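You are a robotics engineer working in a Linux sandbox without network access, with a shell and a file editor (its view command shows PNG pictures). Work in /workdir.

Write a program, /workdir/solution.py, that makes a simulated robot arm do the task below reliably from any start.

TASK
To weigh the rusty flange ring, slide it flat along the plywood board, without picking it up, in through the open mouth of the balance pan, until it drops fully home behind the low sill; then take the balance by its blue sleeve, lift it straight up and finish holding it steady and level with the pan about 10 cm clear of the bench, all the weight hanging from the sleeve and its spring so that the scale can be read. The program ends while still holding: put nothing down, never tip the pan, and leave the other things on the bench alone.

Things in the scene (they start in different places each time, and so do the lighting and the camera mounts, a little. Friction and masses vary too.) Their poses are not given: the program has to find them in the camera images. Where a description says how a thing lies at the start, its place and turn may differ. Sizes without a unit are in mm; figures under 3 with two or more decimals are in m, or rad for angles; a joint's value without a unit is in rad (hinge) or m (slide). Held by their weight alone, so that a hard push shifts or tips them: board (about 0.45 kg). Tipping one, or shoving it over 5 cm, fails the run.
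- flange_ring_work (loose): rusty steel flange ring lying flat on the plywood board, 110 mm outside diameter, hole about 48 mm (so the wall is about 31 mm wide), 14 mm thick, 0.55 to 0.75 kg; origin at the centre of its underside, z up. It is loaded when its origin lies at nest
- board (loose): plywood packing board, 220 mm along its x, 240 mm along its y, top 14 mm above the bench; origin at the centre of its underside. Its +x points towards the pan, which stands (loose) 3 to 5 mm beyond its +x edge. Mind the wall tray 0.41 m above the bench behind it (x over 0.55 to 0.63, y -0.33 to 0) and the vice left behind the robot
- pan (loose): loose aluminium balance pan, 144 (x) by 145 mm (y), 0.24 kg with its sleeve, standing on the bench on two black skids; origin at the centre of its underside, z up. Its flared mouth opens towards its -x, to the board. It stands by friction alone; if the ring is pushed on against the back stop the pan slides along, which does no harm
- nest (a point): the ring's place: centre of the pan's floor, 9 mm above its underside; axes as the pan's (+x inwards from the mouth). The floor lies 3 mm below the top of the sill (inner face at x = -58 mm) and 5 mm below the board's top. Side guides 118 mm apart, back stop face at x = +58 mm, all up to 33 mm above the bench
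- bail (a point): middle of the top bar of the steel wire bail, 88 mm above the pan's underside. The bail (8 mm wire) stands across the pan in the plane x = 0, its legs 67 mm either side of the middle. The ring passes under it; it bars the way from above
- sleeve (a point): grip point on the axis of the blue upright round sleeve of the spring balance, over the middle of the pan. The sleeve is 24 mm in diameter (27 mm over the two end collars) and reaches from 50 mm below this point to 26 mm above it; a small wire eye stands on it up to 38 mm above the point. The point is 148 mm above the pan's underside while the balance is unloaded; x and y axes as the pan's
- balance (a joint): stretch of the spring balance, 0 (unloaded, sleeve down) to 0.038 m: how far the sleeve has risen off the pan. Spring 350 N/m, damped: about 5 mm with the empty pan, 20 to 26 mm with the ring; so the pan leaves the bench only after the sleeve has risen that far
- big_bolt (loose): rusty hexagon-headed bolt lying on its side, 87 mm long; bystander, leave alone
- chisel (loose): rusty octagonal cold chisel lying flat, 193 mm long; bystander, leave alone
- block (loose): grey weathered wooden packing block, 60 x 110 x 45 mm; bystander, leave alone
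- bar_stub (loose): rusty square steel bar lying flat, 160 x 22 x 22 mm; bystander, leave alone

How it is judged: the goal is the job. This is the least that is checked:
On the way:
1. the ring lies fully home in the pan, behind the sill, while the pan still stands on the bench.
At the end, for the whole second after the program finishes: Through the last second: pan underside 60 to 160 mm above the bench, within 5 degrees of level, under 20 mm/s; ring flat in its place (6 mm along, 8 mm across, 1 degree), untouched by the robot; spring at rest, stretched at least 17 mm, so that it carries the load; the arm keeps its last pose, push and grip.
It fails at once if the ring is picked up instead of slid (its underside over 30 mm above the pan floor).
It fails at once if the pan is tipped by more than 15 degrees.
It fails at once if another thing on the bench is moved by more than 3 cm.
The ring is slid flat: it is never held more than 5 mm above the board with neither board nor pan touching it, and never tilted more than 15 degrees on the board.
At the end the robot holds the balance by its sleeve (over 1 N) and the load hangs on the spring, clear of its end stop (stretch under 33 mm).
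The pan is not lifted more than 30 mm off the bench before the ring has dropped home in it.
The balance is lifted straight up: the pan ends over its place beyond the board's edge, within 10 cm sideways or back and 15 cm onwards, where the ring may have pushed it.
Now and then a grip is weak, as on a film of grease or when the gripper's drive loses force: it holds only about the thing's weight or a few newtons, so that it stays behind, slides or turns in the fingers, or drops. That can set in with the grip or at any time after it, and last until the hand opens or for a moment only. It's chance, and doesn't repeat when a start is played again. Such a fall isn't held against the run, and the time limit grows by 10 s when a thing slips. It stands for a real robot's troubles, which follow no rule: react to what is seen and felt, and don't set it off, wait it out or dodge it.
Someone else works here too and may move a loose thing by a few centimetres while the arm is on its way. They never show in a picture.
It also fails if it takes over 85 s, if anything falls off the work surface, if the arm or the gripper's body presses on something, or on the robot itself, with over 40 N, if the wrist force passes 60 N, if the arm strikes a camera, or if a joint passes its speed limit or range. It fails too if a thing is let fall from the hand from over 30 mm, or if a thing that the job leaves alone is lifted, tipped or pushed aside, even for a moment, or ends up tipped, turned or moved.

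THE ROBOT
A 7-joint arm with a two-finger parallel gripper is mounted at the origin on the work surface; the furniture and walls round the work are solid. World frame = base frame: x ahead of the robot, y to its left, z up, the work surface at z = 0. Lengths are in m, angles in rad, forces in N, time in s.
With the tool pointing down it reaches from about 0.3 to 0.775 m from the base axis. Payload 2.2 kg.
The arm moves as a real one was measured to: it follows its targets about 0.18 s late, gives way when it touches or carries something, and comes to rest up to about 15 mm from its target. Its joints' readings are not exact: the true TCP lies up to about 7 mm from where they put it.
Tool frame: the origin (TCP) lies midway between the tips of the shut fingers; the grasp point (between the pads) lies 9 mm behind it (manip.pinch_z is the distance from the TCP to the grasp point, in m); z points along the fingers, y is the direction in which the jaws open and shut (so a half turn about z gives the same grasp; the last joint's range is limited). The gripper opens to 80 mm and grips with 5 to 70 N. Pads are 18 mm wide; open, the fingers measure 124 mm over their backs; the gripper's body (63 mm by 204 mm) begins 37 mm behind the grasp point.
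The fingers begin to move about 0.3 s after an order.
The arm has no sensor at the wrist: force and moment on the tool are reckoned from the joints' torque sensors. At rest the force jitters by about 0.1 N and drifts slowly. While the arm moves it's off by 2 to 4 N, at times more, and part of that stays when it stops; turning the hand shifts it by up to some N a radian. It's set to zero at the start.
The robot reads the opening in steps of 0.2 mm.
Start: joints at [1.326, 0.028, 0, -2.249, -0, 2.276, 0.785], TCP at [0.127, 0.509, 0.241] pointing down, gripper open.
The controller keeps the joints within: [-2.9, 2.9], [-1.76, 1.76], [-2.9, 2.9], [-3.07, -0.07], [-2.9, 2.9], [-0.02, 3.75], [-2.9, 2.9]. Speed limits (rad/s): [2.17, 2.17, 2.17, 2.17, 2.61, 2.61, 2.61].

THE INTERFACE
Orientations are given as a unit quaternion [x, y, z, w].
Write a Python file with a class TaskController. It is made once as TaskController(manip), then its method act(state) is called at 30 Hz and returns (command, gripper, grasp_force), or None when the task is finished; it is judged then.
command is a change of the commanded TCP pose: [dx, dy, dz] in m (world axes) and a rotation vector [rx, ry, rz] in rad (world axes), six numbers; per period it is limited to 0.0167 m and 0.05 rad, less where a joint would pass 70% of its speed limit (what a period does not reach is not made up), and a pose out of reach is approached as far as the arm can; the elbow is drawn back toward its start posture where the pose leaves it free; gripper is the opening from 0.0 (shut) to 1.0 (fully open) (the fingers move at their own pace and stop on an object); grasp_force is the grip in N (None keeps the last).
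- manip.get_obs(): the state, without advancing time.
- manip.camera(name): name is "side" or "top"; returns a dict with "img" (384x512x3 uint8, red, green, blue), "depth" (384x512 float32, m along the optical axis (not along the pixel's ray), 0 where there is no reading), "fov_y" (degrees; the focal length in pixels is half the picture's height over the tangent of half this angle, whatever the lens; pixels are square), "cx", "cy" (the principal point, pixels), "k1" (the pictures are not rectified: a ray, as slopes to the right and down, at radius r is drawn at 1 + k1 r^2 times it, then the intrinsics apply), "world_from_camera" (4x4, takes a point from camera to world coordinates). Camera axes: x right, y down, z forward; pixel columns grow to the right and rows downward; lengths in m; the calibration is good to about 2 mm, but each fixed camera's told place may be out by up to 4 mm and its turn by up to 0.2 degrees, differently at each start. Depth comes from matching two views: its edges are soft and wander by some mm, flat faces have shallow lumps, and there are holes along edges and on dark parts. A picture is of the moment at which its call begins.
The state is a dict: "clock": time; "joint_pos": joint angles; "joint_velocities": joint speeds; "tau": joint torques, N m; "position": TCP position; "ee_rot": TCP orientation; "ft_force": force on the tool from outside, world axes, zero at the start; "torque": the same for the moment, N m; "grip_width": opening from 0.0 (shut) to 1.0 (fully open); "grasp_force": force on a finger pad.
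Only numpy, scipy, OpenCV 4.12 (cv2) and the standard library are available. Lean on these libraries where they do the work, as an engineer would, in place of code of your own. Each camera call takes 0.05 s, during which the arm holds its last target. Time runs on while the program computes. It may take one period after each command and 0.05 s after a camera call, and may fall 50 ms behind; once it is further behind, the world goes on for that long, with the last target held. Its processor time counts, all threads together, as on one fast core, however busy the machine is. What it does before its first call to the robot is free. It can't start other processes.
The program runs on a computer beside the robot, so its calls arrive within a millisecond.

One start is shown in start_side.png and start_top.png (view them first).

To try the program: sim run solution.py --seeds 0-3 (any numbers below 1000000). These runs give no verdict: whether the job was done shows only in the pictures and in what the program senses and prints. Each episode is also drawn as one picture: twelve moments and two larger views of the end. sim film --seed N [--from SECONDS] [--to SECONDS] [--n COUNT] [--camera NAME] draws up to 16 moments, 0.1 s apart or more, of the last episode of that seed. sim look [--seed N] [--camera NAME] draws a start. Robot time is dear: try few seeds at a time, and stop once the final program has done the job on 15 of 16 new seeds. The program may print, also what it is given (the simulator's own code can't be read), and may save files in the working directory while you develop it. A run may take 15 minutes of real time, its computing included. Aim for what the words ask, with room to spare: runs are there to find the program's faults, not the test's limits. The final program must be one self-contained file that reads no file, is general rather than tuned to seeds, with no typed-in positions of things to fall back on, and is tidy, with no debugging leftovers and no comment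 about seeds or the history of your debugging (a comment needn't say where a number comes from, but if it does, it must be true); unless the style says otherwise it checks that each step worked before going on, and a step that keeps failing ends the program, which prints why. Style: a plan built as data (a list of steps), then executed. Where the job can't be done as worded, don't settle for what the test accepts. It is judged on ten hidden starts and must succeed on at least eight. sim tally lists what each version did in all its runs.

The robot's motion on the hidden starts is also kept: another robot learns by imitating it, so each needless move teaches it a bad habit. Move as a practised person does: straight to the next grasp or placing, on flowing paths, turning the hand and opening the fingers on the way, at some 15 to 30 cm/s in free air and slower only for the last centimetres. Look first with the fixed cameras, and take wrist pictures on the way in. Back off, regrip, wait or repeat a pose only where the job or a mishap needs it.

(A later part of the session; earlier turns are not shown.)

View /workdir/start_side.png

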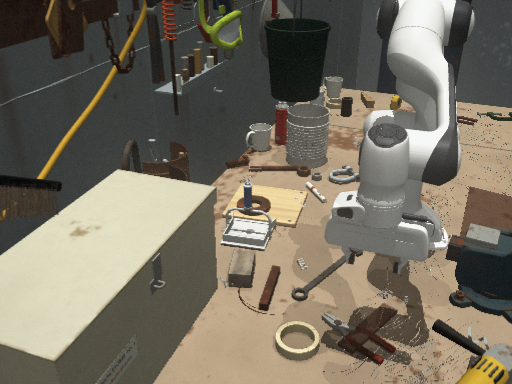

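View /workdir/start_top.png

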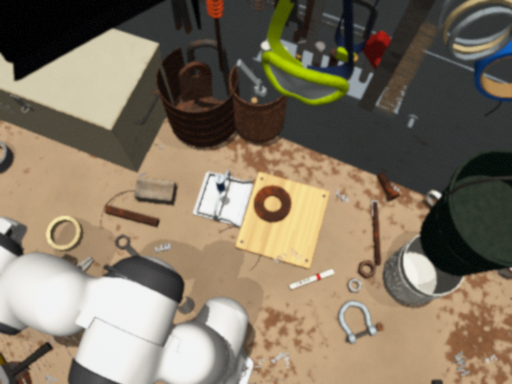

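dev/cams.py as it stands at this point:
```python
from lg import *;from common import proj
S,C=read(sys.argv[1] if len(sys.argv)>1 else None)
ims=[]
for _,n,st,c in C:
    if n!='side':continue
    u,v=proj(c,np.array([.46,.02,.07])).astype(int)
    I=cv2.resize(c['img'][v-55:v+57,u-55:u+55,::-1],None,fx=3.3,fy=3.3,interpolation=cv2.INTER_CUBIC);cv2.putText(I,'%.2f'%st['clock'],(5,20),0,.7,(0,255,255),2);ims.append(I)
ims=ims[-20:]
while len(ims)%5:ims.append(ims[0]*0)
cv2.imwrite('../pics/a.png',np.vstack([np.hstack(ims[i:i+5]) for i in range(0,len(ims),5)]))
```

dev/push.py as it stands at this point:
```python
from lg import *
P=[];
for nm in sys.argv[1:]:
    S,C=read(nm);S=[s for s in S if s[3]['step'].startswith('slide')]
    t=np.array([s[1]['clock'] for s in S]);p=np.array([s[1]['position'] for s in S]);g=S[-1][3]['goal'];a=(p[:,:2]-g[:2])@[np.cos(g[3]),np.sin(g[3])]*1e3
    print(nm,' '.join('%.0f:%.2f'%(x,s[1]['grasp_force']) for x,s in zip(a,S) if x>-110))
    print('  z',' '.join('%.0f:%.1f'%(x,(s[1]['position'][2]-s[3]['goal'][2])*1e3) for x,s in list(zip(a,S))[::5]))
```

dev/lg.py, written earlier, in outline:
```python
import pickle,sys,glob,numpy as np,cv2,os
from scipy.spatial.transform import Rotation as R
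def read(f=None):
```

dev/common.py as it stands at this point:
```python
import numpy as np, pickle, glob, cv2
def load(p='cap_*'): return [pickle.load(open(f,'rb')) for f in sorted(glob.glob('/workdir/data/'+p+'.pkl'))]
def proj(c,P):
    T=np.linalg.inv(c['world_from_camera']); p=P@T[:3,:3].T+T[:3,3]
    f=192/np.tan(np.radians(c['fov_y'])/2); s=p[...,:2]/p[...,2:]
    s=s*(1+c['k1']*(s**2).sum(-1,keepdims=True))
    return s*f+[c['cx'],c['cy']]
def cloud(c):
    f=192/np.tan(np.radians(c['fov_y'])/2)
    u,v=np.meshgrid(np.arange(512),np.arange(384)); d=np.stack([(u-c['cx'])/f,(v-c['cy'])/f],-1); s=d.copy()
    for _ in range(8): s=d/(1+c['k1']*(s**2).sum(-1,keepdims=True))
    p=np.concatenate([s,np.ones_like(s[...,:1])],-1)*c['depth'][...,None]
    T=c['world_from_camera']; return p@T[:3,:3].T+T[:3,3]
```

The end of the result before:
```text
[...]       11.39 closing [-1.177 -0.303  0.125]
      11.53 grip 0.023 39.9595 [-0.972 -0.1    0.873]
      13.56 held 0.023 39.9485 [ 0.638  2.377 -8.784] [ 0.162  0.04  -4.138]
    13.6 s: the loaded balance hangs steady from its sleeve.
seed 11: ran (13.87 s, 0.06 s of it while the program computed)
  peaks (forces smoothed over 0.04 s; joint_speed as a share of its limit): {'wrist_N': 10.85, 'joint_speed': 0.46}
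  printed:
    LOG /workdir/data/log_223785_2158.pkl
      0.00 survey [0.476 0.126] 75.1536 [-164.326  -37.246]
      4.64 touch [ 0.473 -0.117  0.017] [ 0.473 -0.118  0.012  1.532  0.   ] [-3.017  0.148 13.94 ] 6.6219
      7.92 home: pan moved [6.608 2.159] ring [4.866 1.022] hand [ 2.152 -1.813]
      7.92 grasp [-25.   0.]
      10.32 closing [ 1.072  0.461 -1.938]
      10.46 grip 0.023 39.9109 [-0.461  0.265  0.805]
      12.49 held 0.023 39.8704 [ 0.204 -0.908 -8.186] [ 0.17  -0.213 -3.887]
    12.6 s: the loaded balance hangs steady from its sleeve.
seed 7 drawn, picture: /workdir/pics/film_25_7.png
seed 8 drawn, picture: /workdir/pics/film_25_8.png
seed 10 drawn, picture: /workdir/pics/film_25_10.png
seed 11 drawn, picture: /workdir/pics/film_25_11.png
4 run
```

```bash
cd /workdir/dev; cat > inj.py <<'E'
_W = TaskController
class TaskController(_W):
    fired = None; over = False
    def act(s, st):
        r = super().act(st)
        if r is None: return r
        u, g, f = r; n = s.step.name
        if MODE in 'AB' and s.fired is None and n.startswith('lift') and st['position'][2] > (0.22 if MODE == 'A' else 0.26):
            s.fired = st['clock']; print('INJECT', s.fired)
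        if s.fired and not s.over:
            if g > 0.3: s.over = True
            elif MODE == 'A': f = 5.0
            elif st['clock'] < s.fired + 0.3: g = 0.42
        return u, g, f
if MODE == 'D':
    _pa = Job.push_along; _n = [0]
    def pa(self, route):
        for _ in _pa(self, route):
            if not _n[0] and self.scene.in_pan(self.cradled() - self.offset)[0] > -0.017:
                _n[0] = 1; raise StepFailed('INJECTED stop')
            yield
    Job.push_along = pa
    _sv = Job.survey
    def sv(self):
        yield from _sv(self)
        self.scene.ring = self.scene.ring + [0.025, 0.03]
        up = self.scene.update
        self.scene.update = lambda *a, **k: None if self.arm.goal[2] > 0.06 and not self.board_felt else up(*a, **k)
    PLAN[0] = Step(PLAN[0].name, sv, PLAN[0].needed, PLAN[0].recover)
E
i=13; for m in A B D; do (cat p1.py p2.py wrap.py; echo "MODE='$m'"; cat inj.py) > try$m.py; (cd ..; sim run dev/try$m.py --seeds $i > dev/out$m.txt); i=$((i+1)); done; grep -hvE "^ +[0-9.]+ (offset|board|top) " outA.txt outB.txt outD.txt
```

```text
seed 13: ran (19.21 s, 0.06 s of it while the program computed)
  peaks (forces smoothed over 0.04 s; joint_speed as a share of its limit): {'wrist_N': 10.59, 'joint_speed': 0.47}
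  printed:
    LOG /workdir/data/log_223878_2240.pkl
      0.00 look pan [-3.049  5.163] 0.0 ring [-221.123   54.451] 0.9278 0.9263
      0.00 survey [0.474 0.038] 85.0327 [-222.781   54.795]
      2.86 look pan [-0.07  0.08] 0.0 ring [-222.723   54.736] 0.9355 0.9273
      3.64 look pan [0.092 0.152] 0.0 ring [-222.946   55.221] 0.9375 0.9395
      4.16 look pan [0.271 0.155] 0.0 ring [-223.604   55.456] 0.9538 0.9489
      5.14 touch [ 0.376 -0.251  0.016] [ 0.376 -0.252  0.011  1.317  0.   ] [-3.352  4.404 15.102] 7.304
      6.14 look pan [-0.038 -0.055] 0.0 ring [-204.925   46.215] 0.9434 0.9494
      6.62 look pan [-0.221  0.117] 0.0 ring [-171.992   35.645] 0.9374 0.955
      7.11 look pan [0.118 0.116] 0.0 ring [-138.434   25.392] 0.9492 0.9557
      7.59 look pan [-0.253 -0.069] 0.0 ring [-108.617   12.865] 0.9559 0.9576
      8.07 look pan [-0.228  0.134] 0.0 ring [-75.195   2.345] 0.9532 0.9362
      9.32 look pan [ 6.844 -1.033] 0.0 ring [5.046 0.232] 0.9181 0.894
      9.32 home: pan moved [ 6.844 -1.033] ring [5.046 0.232] hand [1.854 0.245]
      9.32 grasp [0. 0.]
      10.18 look pan [ 2.335 -0.51 ] 0.0 ring [5.618 0.07 ] 0.9027 0.8978
      11.93 closing [-1.279 -0.288  0.237]
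      12.06 grip 0.023 39.9491 [ 0.332 -0.811 -1.307]
    INJECT 13.025
    13.1 s: 'lift the balance' failed: the grip is giving way (24 mm, 5 N)
      14.39 look pan [ 0.549 -3.401] 0.0 ring [5.122 1.072] 0.8999 0.8813
      14.39 grasp [0. 0.]
      14.39 look pan [-0.546  0.064] 0.0 ring [5.766 1.417] 0.9026 0.8982
      15.66 closing [ 1.469  0.338 -0.449]
      15.79 grip 0.023 39.9138 [2.031 2.431 1.961]
      17.82 held 0.023 39.896 [ 0.783  0.823 -7.17 ] [-0.576 -0.116 -3.49 ]
      17.82 look pan [6.149 1.278] 0.0 ring [6.631 2.253] 0.8173 0.8937
    17.9 s: the loaded balance hangs steady from its sleeve.
seed 13 drawn, picture: /workdir/pics/film_26_13.png
1 run
seed 14: ran (18.85 s, 0.07 s of it while the program computed)
  peaks (forces smoothed over 0.04 s; joint_speed as a share of its limit): {'wrist_N': 13.79, 'joint_speed': 0.43}
  printed:
    LOG /workdir/data/log_223919_2262.pkl
      0.00 look pan [-3.738 -6.357] 0.0 ring [-161.395   20.259] 0.9471 0.941
      0.00 survey [0.469 0.091] 82.4778 [-165.479   21.76 ]
      2.53 look pan [-0.073  0.759] 0.0 ring [-165.175   20.805] 0.9343 0.9387
      3.25 look pan [0.552 0.115] 0.0 ring [-166.099   22.173] 0.9556 0.9203
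      3.80 look pan [0.717 0.354] 0.0 ring [-166.26    22.123] 0.947 0.9195
      4.75 touch [ 0.403 -0.143  0.017] [ 0.403 -0.143  0.011  1.312  0.   ] [-10.175   4.067  15.074] 8.1484
      5.72 look pan [0.488 0.339] 0.0 ring [-145.003   24.449] 0.9574 0.9102
      6.20 look pan [-0.263 -0.068] 0.0 ring [-112.866   16.077] 0.9606 0.9095
      6.68 look pan [0.512 0.32 ] 0.0 ring [-82.407   3.176] 0.9585 0.903
      7.97 look pan [ 7.019 -0.075] 0.0 ring [6.241 1.427] 0.9152 0.8671
      7.97 home: pan moved [ 7.019 -0.075] ring [6.241 1.427] hand [1.945 1.857]
      7.97 grasp [0. 0.]
      8.82 look pan [3.089 0.078] 0.0 ring [5.524 0.209] 0.8837 0.8757
      10.37 closing [-0.313  0.008  0.046]
      10.50 grip 0.023 39.9273 [-1.584  0.341 -1.241]
    INJECT 11.7667
    12.1 s: 'hold it steady' failed: the grip is giving way (24 mm, 0 N)
      13.37 look pan [ 0.989 -0.508] 0.0 ring [2.275 4.416] 0.8952 0.872
      13.37 grasp [0. 0.]
      13.78 look pan [-0.263  0.241] 0.0 ring [2.532 4.295] 0.9007 0.8623
      15.17 closing [0.533 0.775 1.232]
      15.30 grip 0.023 39.9134 [-1.806 -2.056  4.671]
      17.47 held 0.023 39.8972 [-0.079  1.057 -9.55 ] [-0.354  0.085 -3.484]
      17.47 look pan [12.737  3.314] 0.0 ring [3.248 6.24 ] 0.858 0.8763
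    17.6 s: the loaded balance hangs steady from its sleeve.
seed 14 drawn, picture: /workdir/pics/film_27_14.png
1 run
seed 15: ran (19.92 s, 0.05 s of it while the program computed)
  peaks (forces smoothed over 0.04 s; joint_speed as a share of its limit): {'wrist_N': 10.49, 'joint_speed': 0.4}
  printed:
    LOG /workdir/data/log_223954_2284.pkl
      0.00 look pan [0.203 2.749] 0.0 ring [-216.116   -9.056] 0.9205 0.9238
      0.00 survey [0.474 0.072] 79.2776 [-217.779   -8.925]
      3.82 look pan [-0.175  0.039] 0.0 ring [-217.671   -8.737] 0.9216 0.925
      5.17 touch [ 0.431 -0.219  0.017] [ 0.431 -0.219  0.012  1.413  0.   ] [-1.987  1.343 15.511] 7.1051
      6.23 look pan [-0.329  0.008] 0.0 ring [-199.605   -1.755] 0.9176 0.929
      6.72 look pan [-0.655 -0.121] 0.0 ring [-164.084   -0.809] 0.9261 0.9453
      7.20 look pan [ 0.01  -0.242] 0.0 ring [-129.903   -0.488] 0.9378 0.9287
      7.68 look pan [-0.163 -0.303] 0.0 ring [-97.404   0.367] 0.9357 0.949
    8.8 s: 'slide the ring home' failed: INJECTED stop
      9.60 look pan [ 0.019 -0.122] 0.0 ring [-0.588  8.212] 0.8924 0.8892
      9.60 grasp [0. 0.]
      10.45 look pan [ 0.321 -0.163] 0.0 ring [-7.018  5.539] 0.8914 0.8772
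    10.4 s: 'reach for the sleeve' failed: the ring is out of its place
      11.30 look pan [-0.058  0.158] 0.0 ring [-5.828  5.755] 0.8885 0.8783
      11.30 look pan [ 0.003 -0.177] 0.0 ring [-5.993  5.882] 0.894 0.882
      12.17 look pan [-0.264 -0.113] 0.0 ring [-5.87   5.833] 0.8885 0.8785
      12.68 look pan [-0.032  0.042] 0.0 ring [-6.242  5.576] 0.8812 0.8797
      14.07 look pan [7.213 0.688] 0.0 ring [4.759 5.533] 0.8906 0.8936
      14.07 home: pan moved [7.213 0.688] ring [4.759 5.533] hand [ 1.734 -1.941]
      14.07 grasp [0. 0.]
      14.92 look pan [3.77  0.326] 0.0 ring [4.358 5.505] 0.8721 0.8971
      16.43 closing [ 0.229 -0.059 -0.273]
      16.57 grip 0.023 39.9295 [-2.168 -1.724 -0.332]
      18.53 held 0.023 39.913 [-1.301  0.116 -5.363] [ 0.037 -0.067 -4.137]
      18.53 look pan [5.696 8.848] 0.0 ring [5.797 6.287] 0.8209 0.8952
    18.6 s: the loaded balance hangs steady from its sleeve.
seed 15 drawn, picture: /workdir/pics/film_28_15.png
1 run
```

```bash
cd /workdir/dev; python3 cams.py 223954_2284; python3 lg.py 223919_2262 9.5 18; python3 push.py 223954_2284; cd ..; sim tally | tail -8
```

View /workdir/pics/a.png

View /workdir/pics/plot.png

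```text
223954_2284 -108:0.85 -101:0.78 -98:0.77 -96:0.83 -94:0.82 -92:0.85 -90:0.85 -88:0.86 -86:0.88 -84:0.91 -82:0.94 -80:0.95 -77:0.64 -74:0.63 -71:0.62 -68:0.60 -65:0.59 -62:0.58 -59:0.57 -56:0.56 -53:0.55 -50:0.54 -48:0.53 -46:0.58 -44:0.67 -42:0.76 -41:0.79 -39:0.78 -37:0.61 -35:0.64 -33:0.88 -31:0.72 -29:0.65 -26:0.63 -23:0.58 -21:0.28 -20:0.10 -20:0.00 -21:0.00 -22:0.00 -24:0.00 -26:0.00 -29:0.00 -31:0.00 -34:0.00 -36:0.00 -39:0.00 -42:0.00 -45:0.00 -48:0.00 -51:0.00 -55:0.00 -58:0.00 -61:0.00 -65:0.00 -67:0.00 -41:0.00 -41:0.00 -41:0.00 -41:0.00 -41:0.00 -41:0.00 -40:0.00 -39:0.00 -37:0.00 -36:0.00 -34:0.00 -31:0.00 -29:0.00 -27:0.00 -25:0.00 -23:0.14 -21:0.30 -19:0.34 -18:0.70 -16:0.79 -15:1.02 -14:0.84 -12:0.91 -11:0.93 -9:1.40 -8:1.39 -7:1.39 -6:1.36 -5:1.35 -4:1.35
  z -246:-3.0 -246:-1.6 -244:-0.1 -232:-0.8 -221:-0.5 -204:-0.5 -192:-0.3 -182:-0.3 -165:-0.4 -153:-0.6 -141:-0.7 -127:-0.4 -117:0.0 -98:0.5 -88:1.9 -77:2.8 -62:2.9 -48:2.9 -39:2.1 -29:-0.5 -20:-10.3 -29:-26.5 -42:-27.1 -58:-12.9 -41:8.2 -40:1.7 -31:0.7 -21:1.6 -14:0.5 -7:0.2
version 4, dev/try.py: 1 runs, on seeds 0; peak wrist force 13 N, highest fall 0 mm, largest shift of a thing to be left alone 0 mm
version 5, dev/try.py: 4 runs, on seeds 1-4; peak wrist force 11 N, highest fall 0 mm, largest shift of a thing to be left alone 0 mm
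version 6, dev/try.py: 8 runs, on seeds 5-12; peak wrist force 14 N, highest fall 0 mm, largest shift of a thing to be left alone 3 mm
version 7, dev/try.py: 4 runs, on seeds 7-8,10-11; peak wrist force 11 N, highest fall 0 mm, largest shift of a thing to be left alone 0 mm
version 8, dev/tryA.py: 1 runs, on seeds 13; peak wrist force 11 N, highest fall 3 mm, largest shift of a thing to be left alone 0 mm
version 9, dev/tryB.py: 1 runs, on seeds 14; peak wrist force 14 N, highest fall 71 mm, largest shift of a thing to be left alone 0 mm
version 10, dev/tryD.py: 1 runs, on seeds 15; peak wrist force 10 N, highest fall 0 mm, largest shift of a thing to be left alone 0 mm
The program as it stands hasn't run.
```

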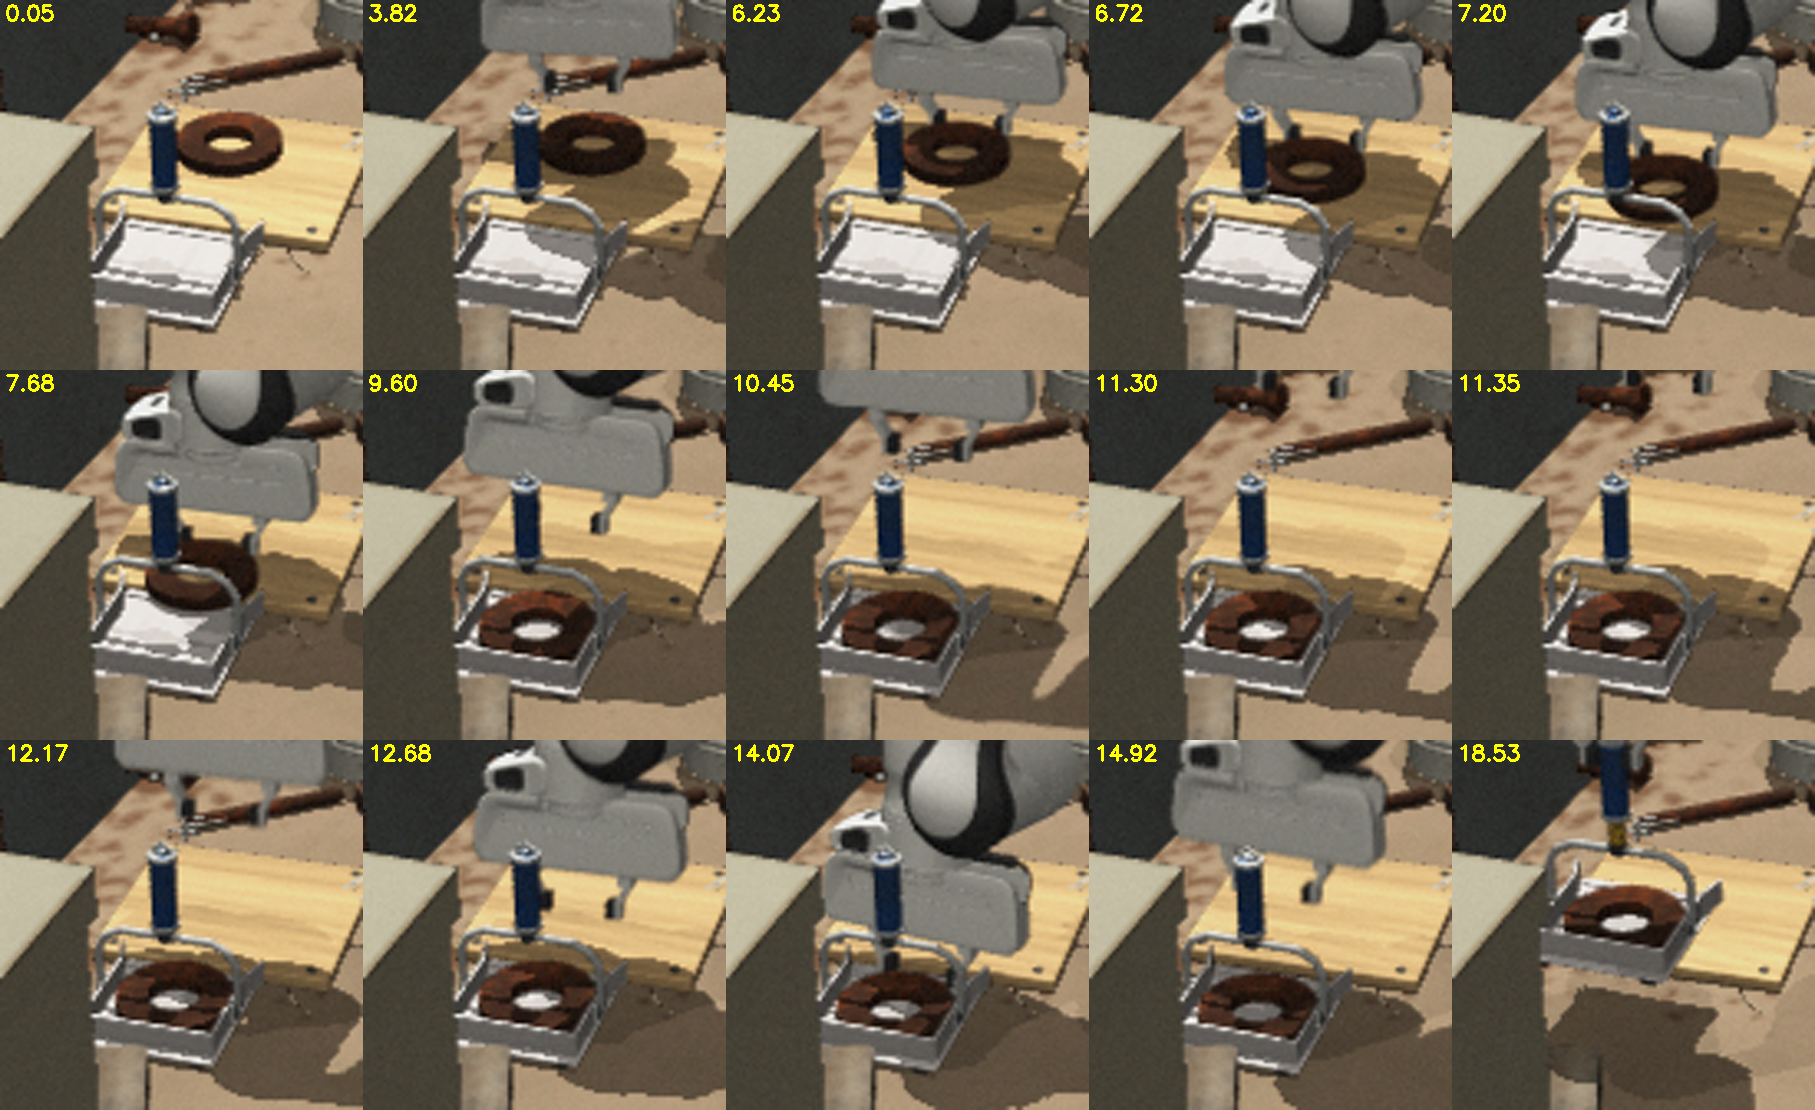

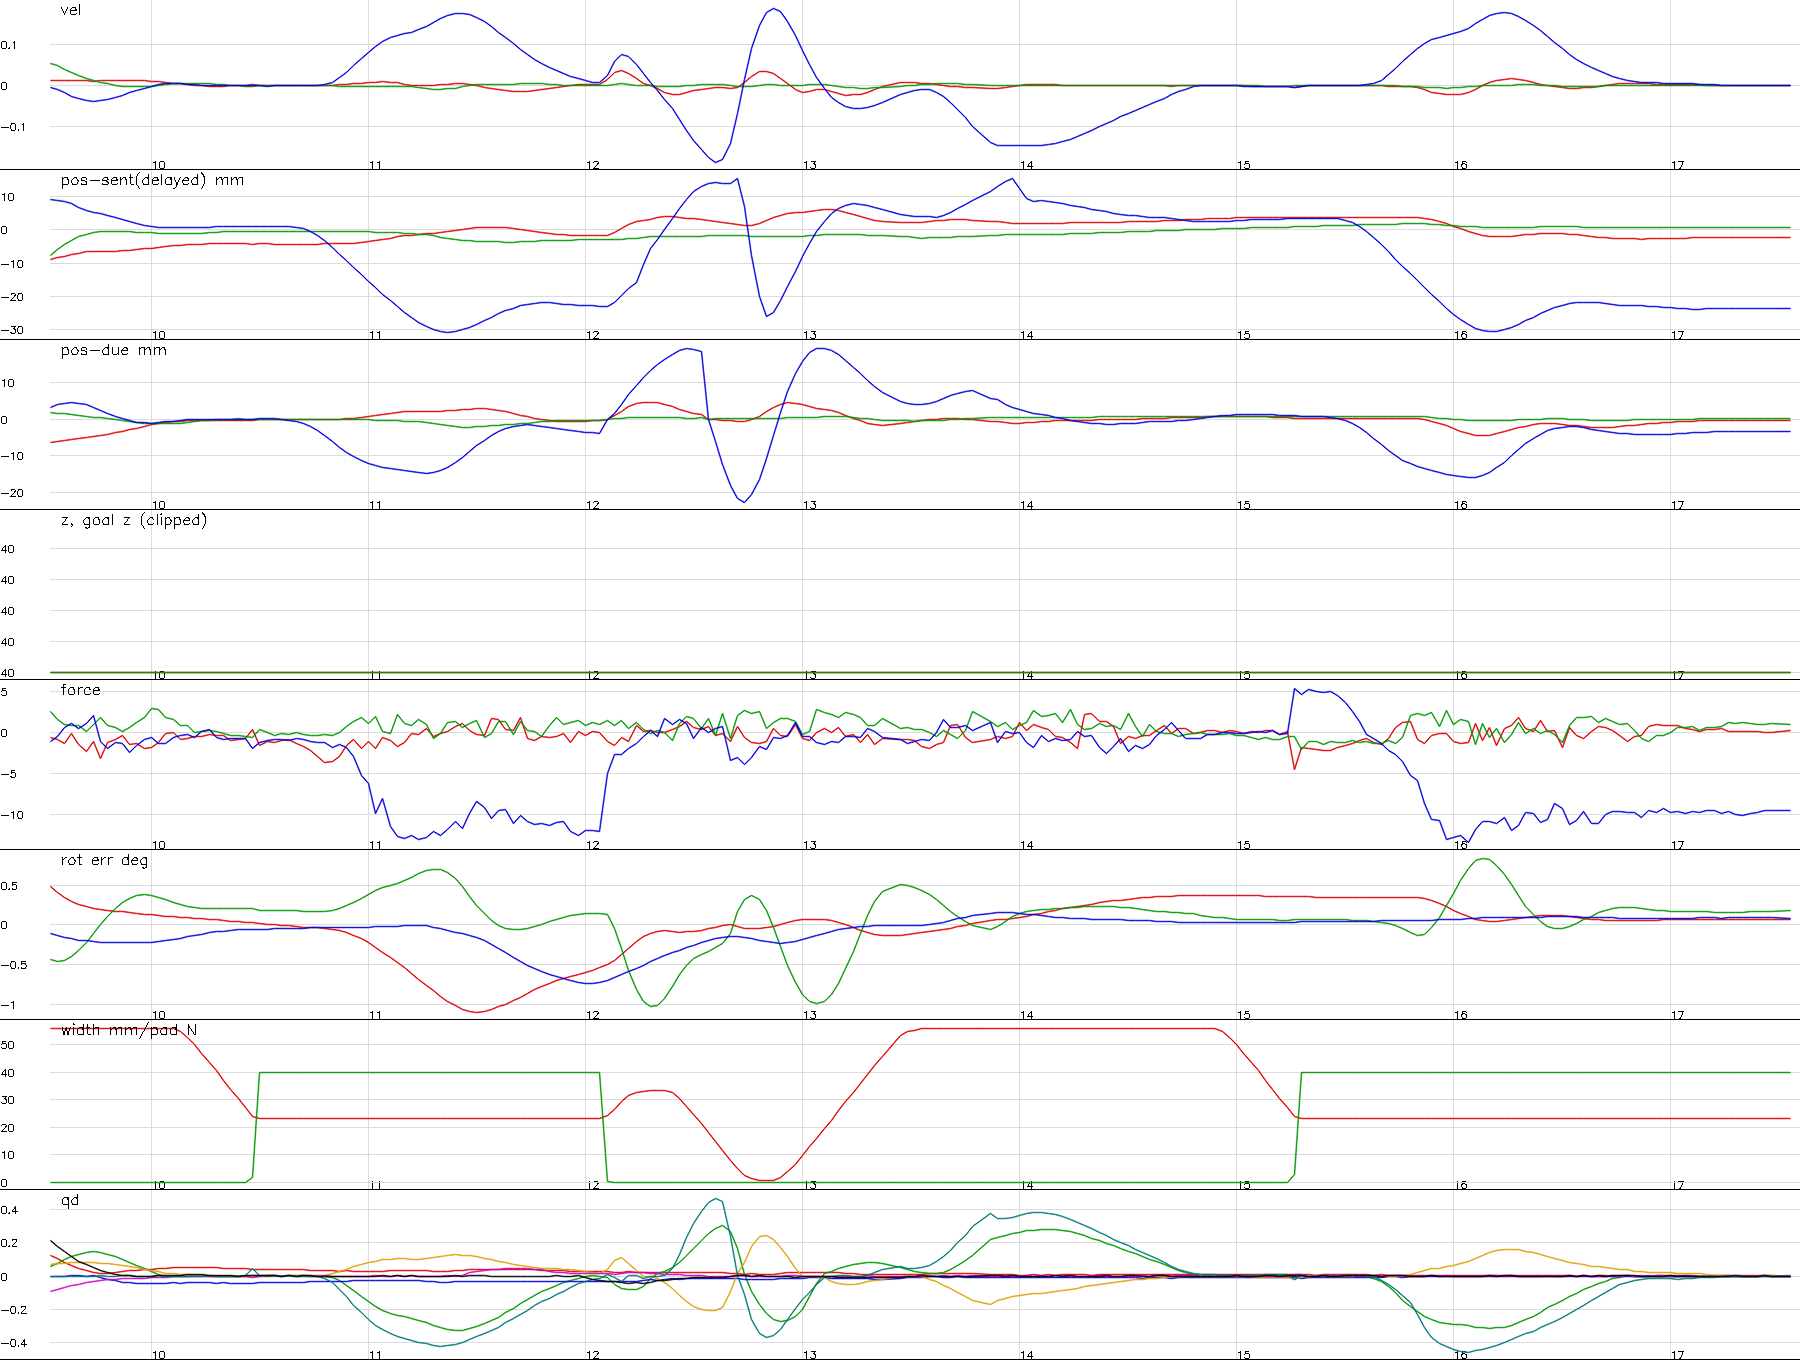

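```bash
cd /workdir; sim tally | head -4; cd dev; cat > df.py <<'E'
from lg import *;from common import proj
ims=[]
for nm in sys.argv[1:]:
    S,C=read(nm);sd=[c[3] for c in C if c[1]=='side'];a,b=sd[0],sd[-1]
    u,v=proj(a,np.array([.44,.05,.0])).astype(int);s=np.s_[v-75:v+75,u-55:u+55]
    A,B=[cv2.cvtColor(c['img'][s],cv2.COLOR_RGB2GRAY) for c in(a,b)]
    ims.append(cv2.resize(np.dstack([B,B,A]),None,fx=4.2,fy=4.2,interpolation=cv2.INTER_CUBIC))
while len(ims)%4:ims.append(ims[0]*0)
cv2.imwrite('../pics/a.png',np.vstack([np.hstack(ims[i:i+4]) for i in range(0,len(ims),4)]))
E
python3 df.py 223369_1927 223369_1928 223369_1926 223369_1929 223399_1959 223399_1962 223400_1965 223412_1983
```

View /workdir/pics/a.png

```text
version 1, dev/cap.py: 6 runs, on seeds 0-5; peak wrist force 0 N, highest fall 0 mm, largest shift of a thing to be left alone 0 mm
version 2, dev/try.py: 1 runs, on seeds 0; peak wrist force 10 N, highest fall 0 mm, largest shift of a thing to be left alone 0 mm
version 3, dev/try.py: 1 runs, on seeds 0; peak wrist force 14 N, highest fall 0 mm, largest shift of a thing to be left alone 102 mm
version 4, dev/try.py: 1 runs, on seeds 0; peak wrist force 13 N, highest fall 0 mm, largest shift of a thing to be left alone 0 mm
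```

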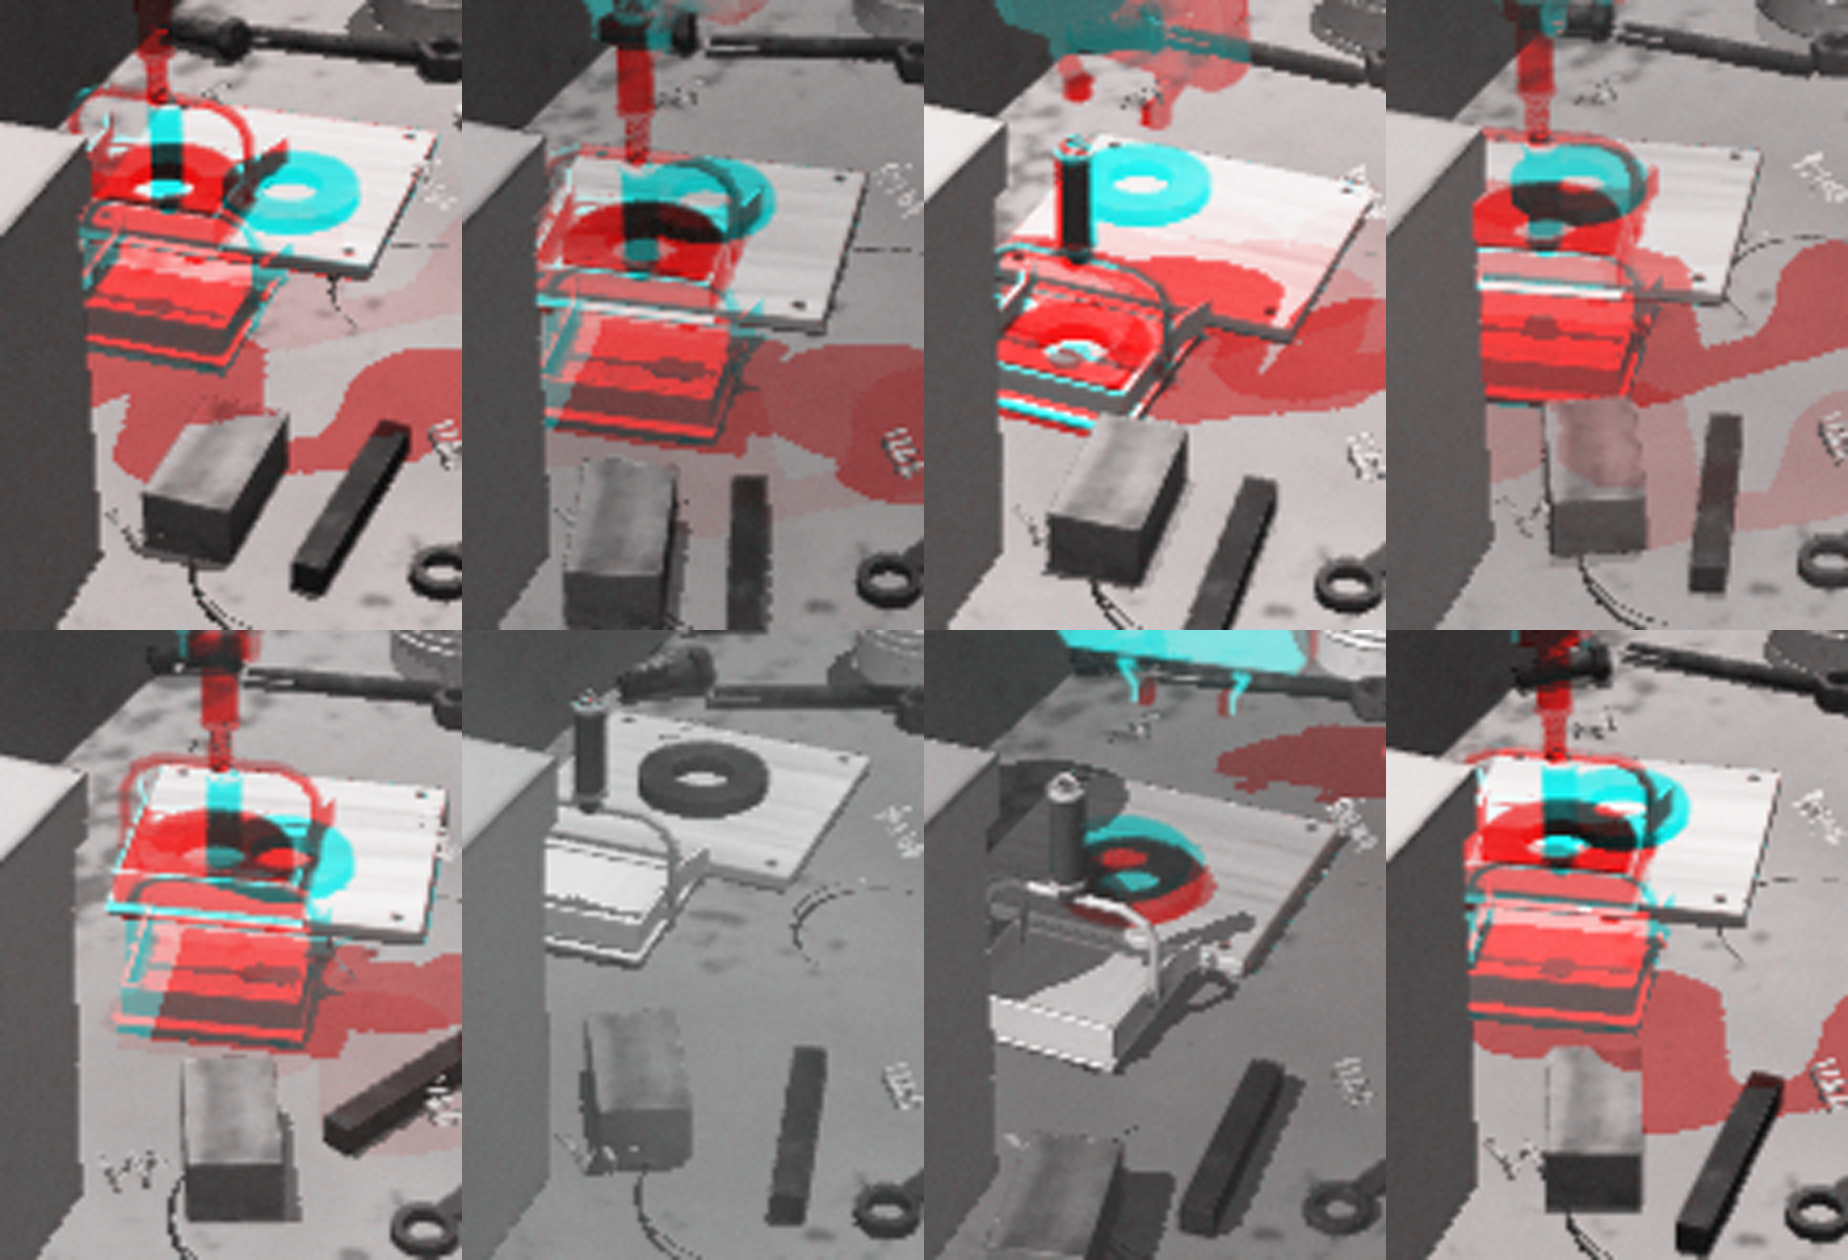

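```bash
cd /workdir/dev; python3 lg.py 223399_1959 4 9; python3 - <<'E'
from lg import *
for f in sorted(glob.glob('../data/log_223*')):
    S,C=read(f);T=[s for s in S if s[3]['step'].startswith('feel')];P=[s for s in S if s[3]['step'].startswith('slide')]
    if not P:continue
    tip=lambda s:s[1]['position'][2]-.009*abs(R.from_quat(s[1]['ee_rot']).apply([1,0,0])[2])
    c=[s for s in T if s[1]['grasp_force']>.3];b=tip(c[0]);h=np.array([tip(s)-b for s in P])*1e3
    print(f[-15:],'board %.1f'%(b*1e3),'contact %.2fs slide %.1f mm'%(len(c)/30,np.linalg.norm((c[-1][1]['position']-c[0][1]['position'])[:2])*1e3),'tip min %.1f max %.1f end %.1f'%(h[8:].min(),h.max(),h[-1]),'pad max %.1f'%max(s[1]['grasp_force'] for s in P))
E
```

View /workdir/pics/plot.png

```text
223116_1772.pkl board 17.0 contact 0.10s slide 0.2 mm tip min 1.7 max 4.9 end 3.2 pad max 1.4
223116_1775.pkl board 16.8 contact 0.10s slide 0.2 mm tip min 1.6 max 4.6 end 2.5 pad max 2.0
223117_1771.pkl board 16.8 contact 0.10s slide 0.2 mm tip min 2.0 max 4.9 end 2.5 pad max 2.7
223117_1773.pkl board 16.5 contact 0.13s slide 0.6 mm tip min -0.1 max 6.7 end 3.0 pad max 3.2
223369_1926.pkl board 16.8 contact 0.10s slide 0.4 mm tip min 1.9 max 5.0 end 2.5 pad max 1.0
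223369_1927.pkl board 16.4 contact 0.13s slide 0.6 mm tip min -0.3 max 6.9 end 1.6 pad max 2.8
223369_1928.pkl board 16.7 contact 0.10s slide 0.4 mm tip min 1.8 max 5.1 end 2.5 pad max 1.2
223369_1929.pkl board 16.8 contact 0.10s slide 0.3 mm tip min 1.5 max 4.6 end 1.6 pad max 1.1
223399_1959.pkl board 16.5 contact 0.13s slide 0.6 mm tip min 0.2 max 6.1 end 1.7 pad max 1.2
223400_1965.pkl board 16.8 contact 0.10s slide 0.4 mm tip min 1.8 max 50.1 end 50.1 pad max 4.1
223412_1983.pkl board 16.7 contact 0.10s slide 0.4 mm tip min 1.8 max 4.8 end 2.6 pad max 1.3
223785_2154.pkl board 16.8 contact 0.10s slide 0.4 mm tip min 1.9 max 4.9 end 2.6 pad max 1.2
223785_2155.pkl board 16.8 contact 0.10s slide 0.3 mm tip min 1.8 max 4.8 end 2.7 pad max 2.3
223785_2157.pkl board 16.8 contact 0.10s slide 0.3 mm tip min 1.4 max 6.4 end 1.5 pad max 1.3
223785_2158.pkl board 16.8 contact 0.10s slide 0.4 mm tip min 1.7 max 5.1 end 1.7 pad max 4.5
223878_2240.pkl board 16.3 contact 0.10s slide 0.5 mm tip min 0.7 max 6.6 end 1.3 pad max 1.0
223919_2262.pkl board 16.5 contact 0.10s slide 0.2 mm tip min -0.1 max 6.8 end 1.3 pad max 2.2
223954_2284.pkl board 16.6 contact 0.10s slide 0.2 mm tip min 1.6 max 48.4 end 1.7 pad max 4.4
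```

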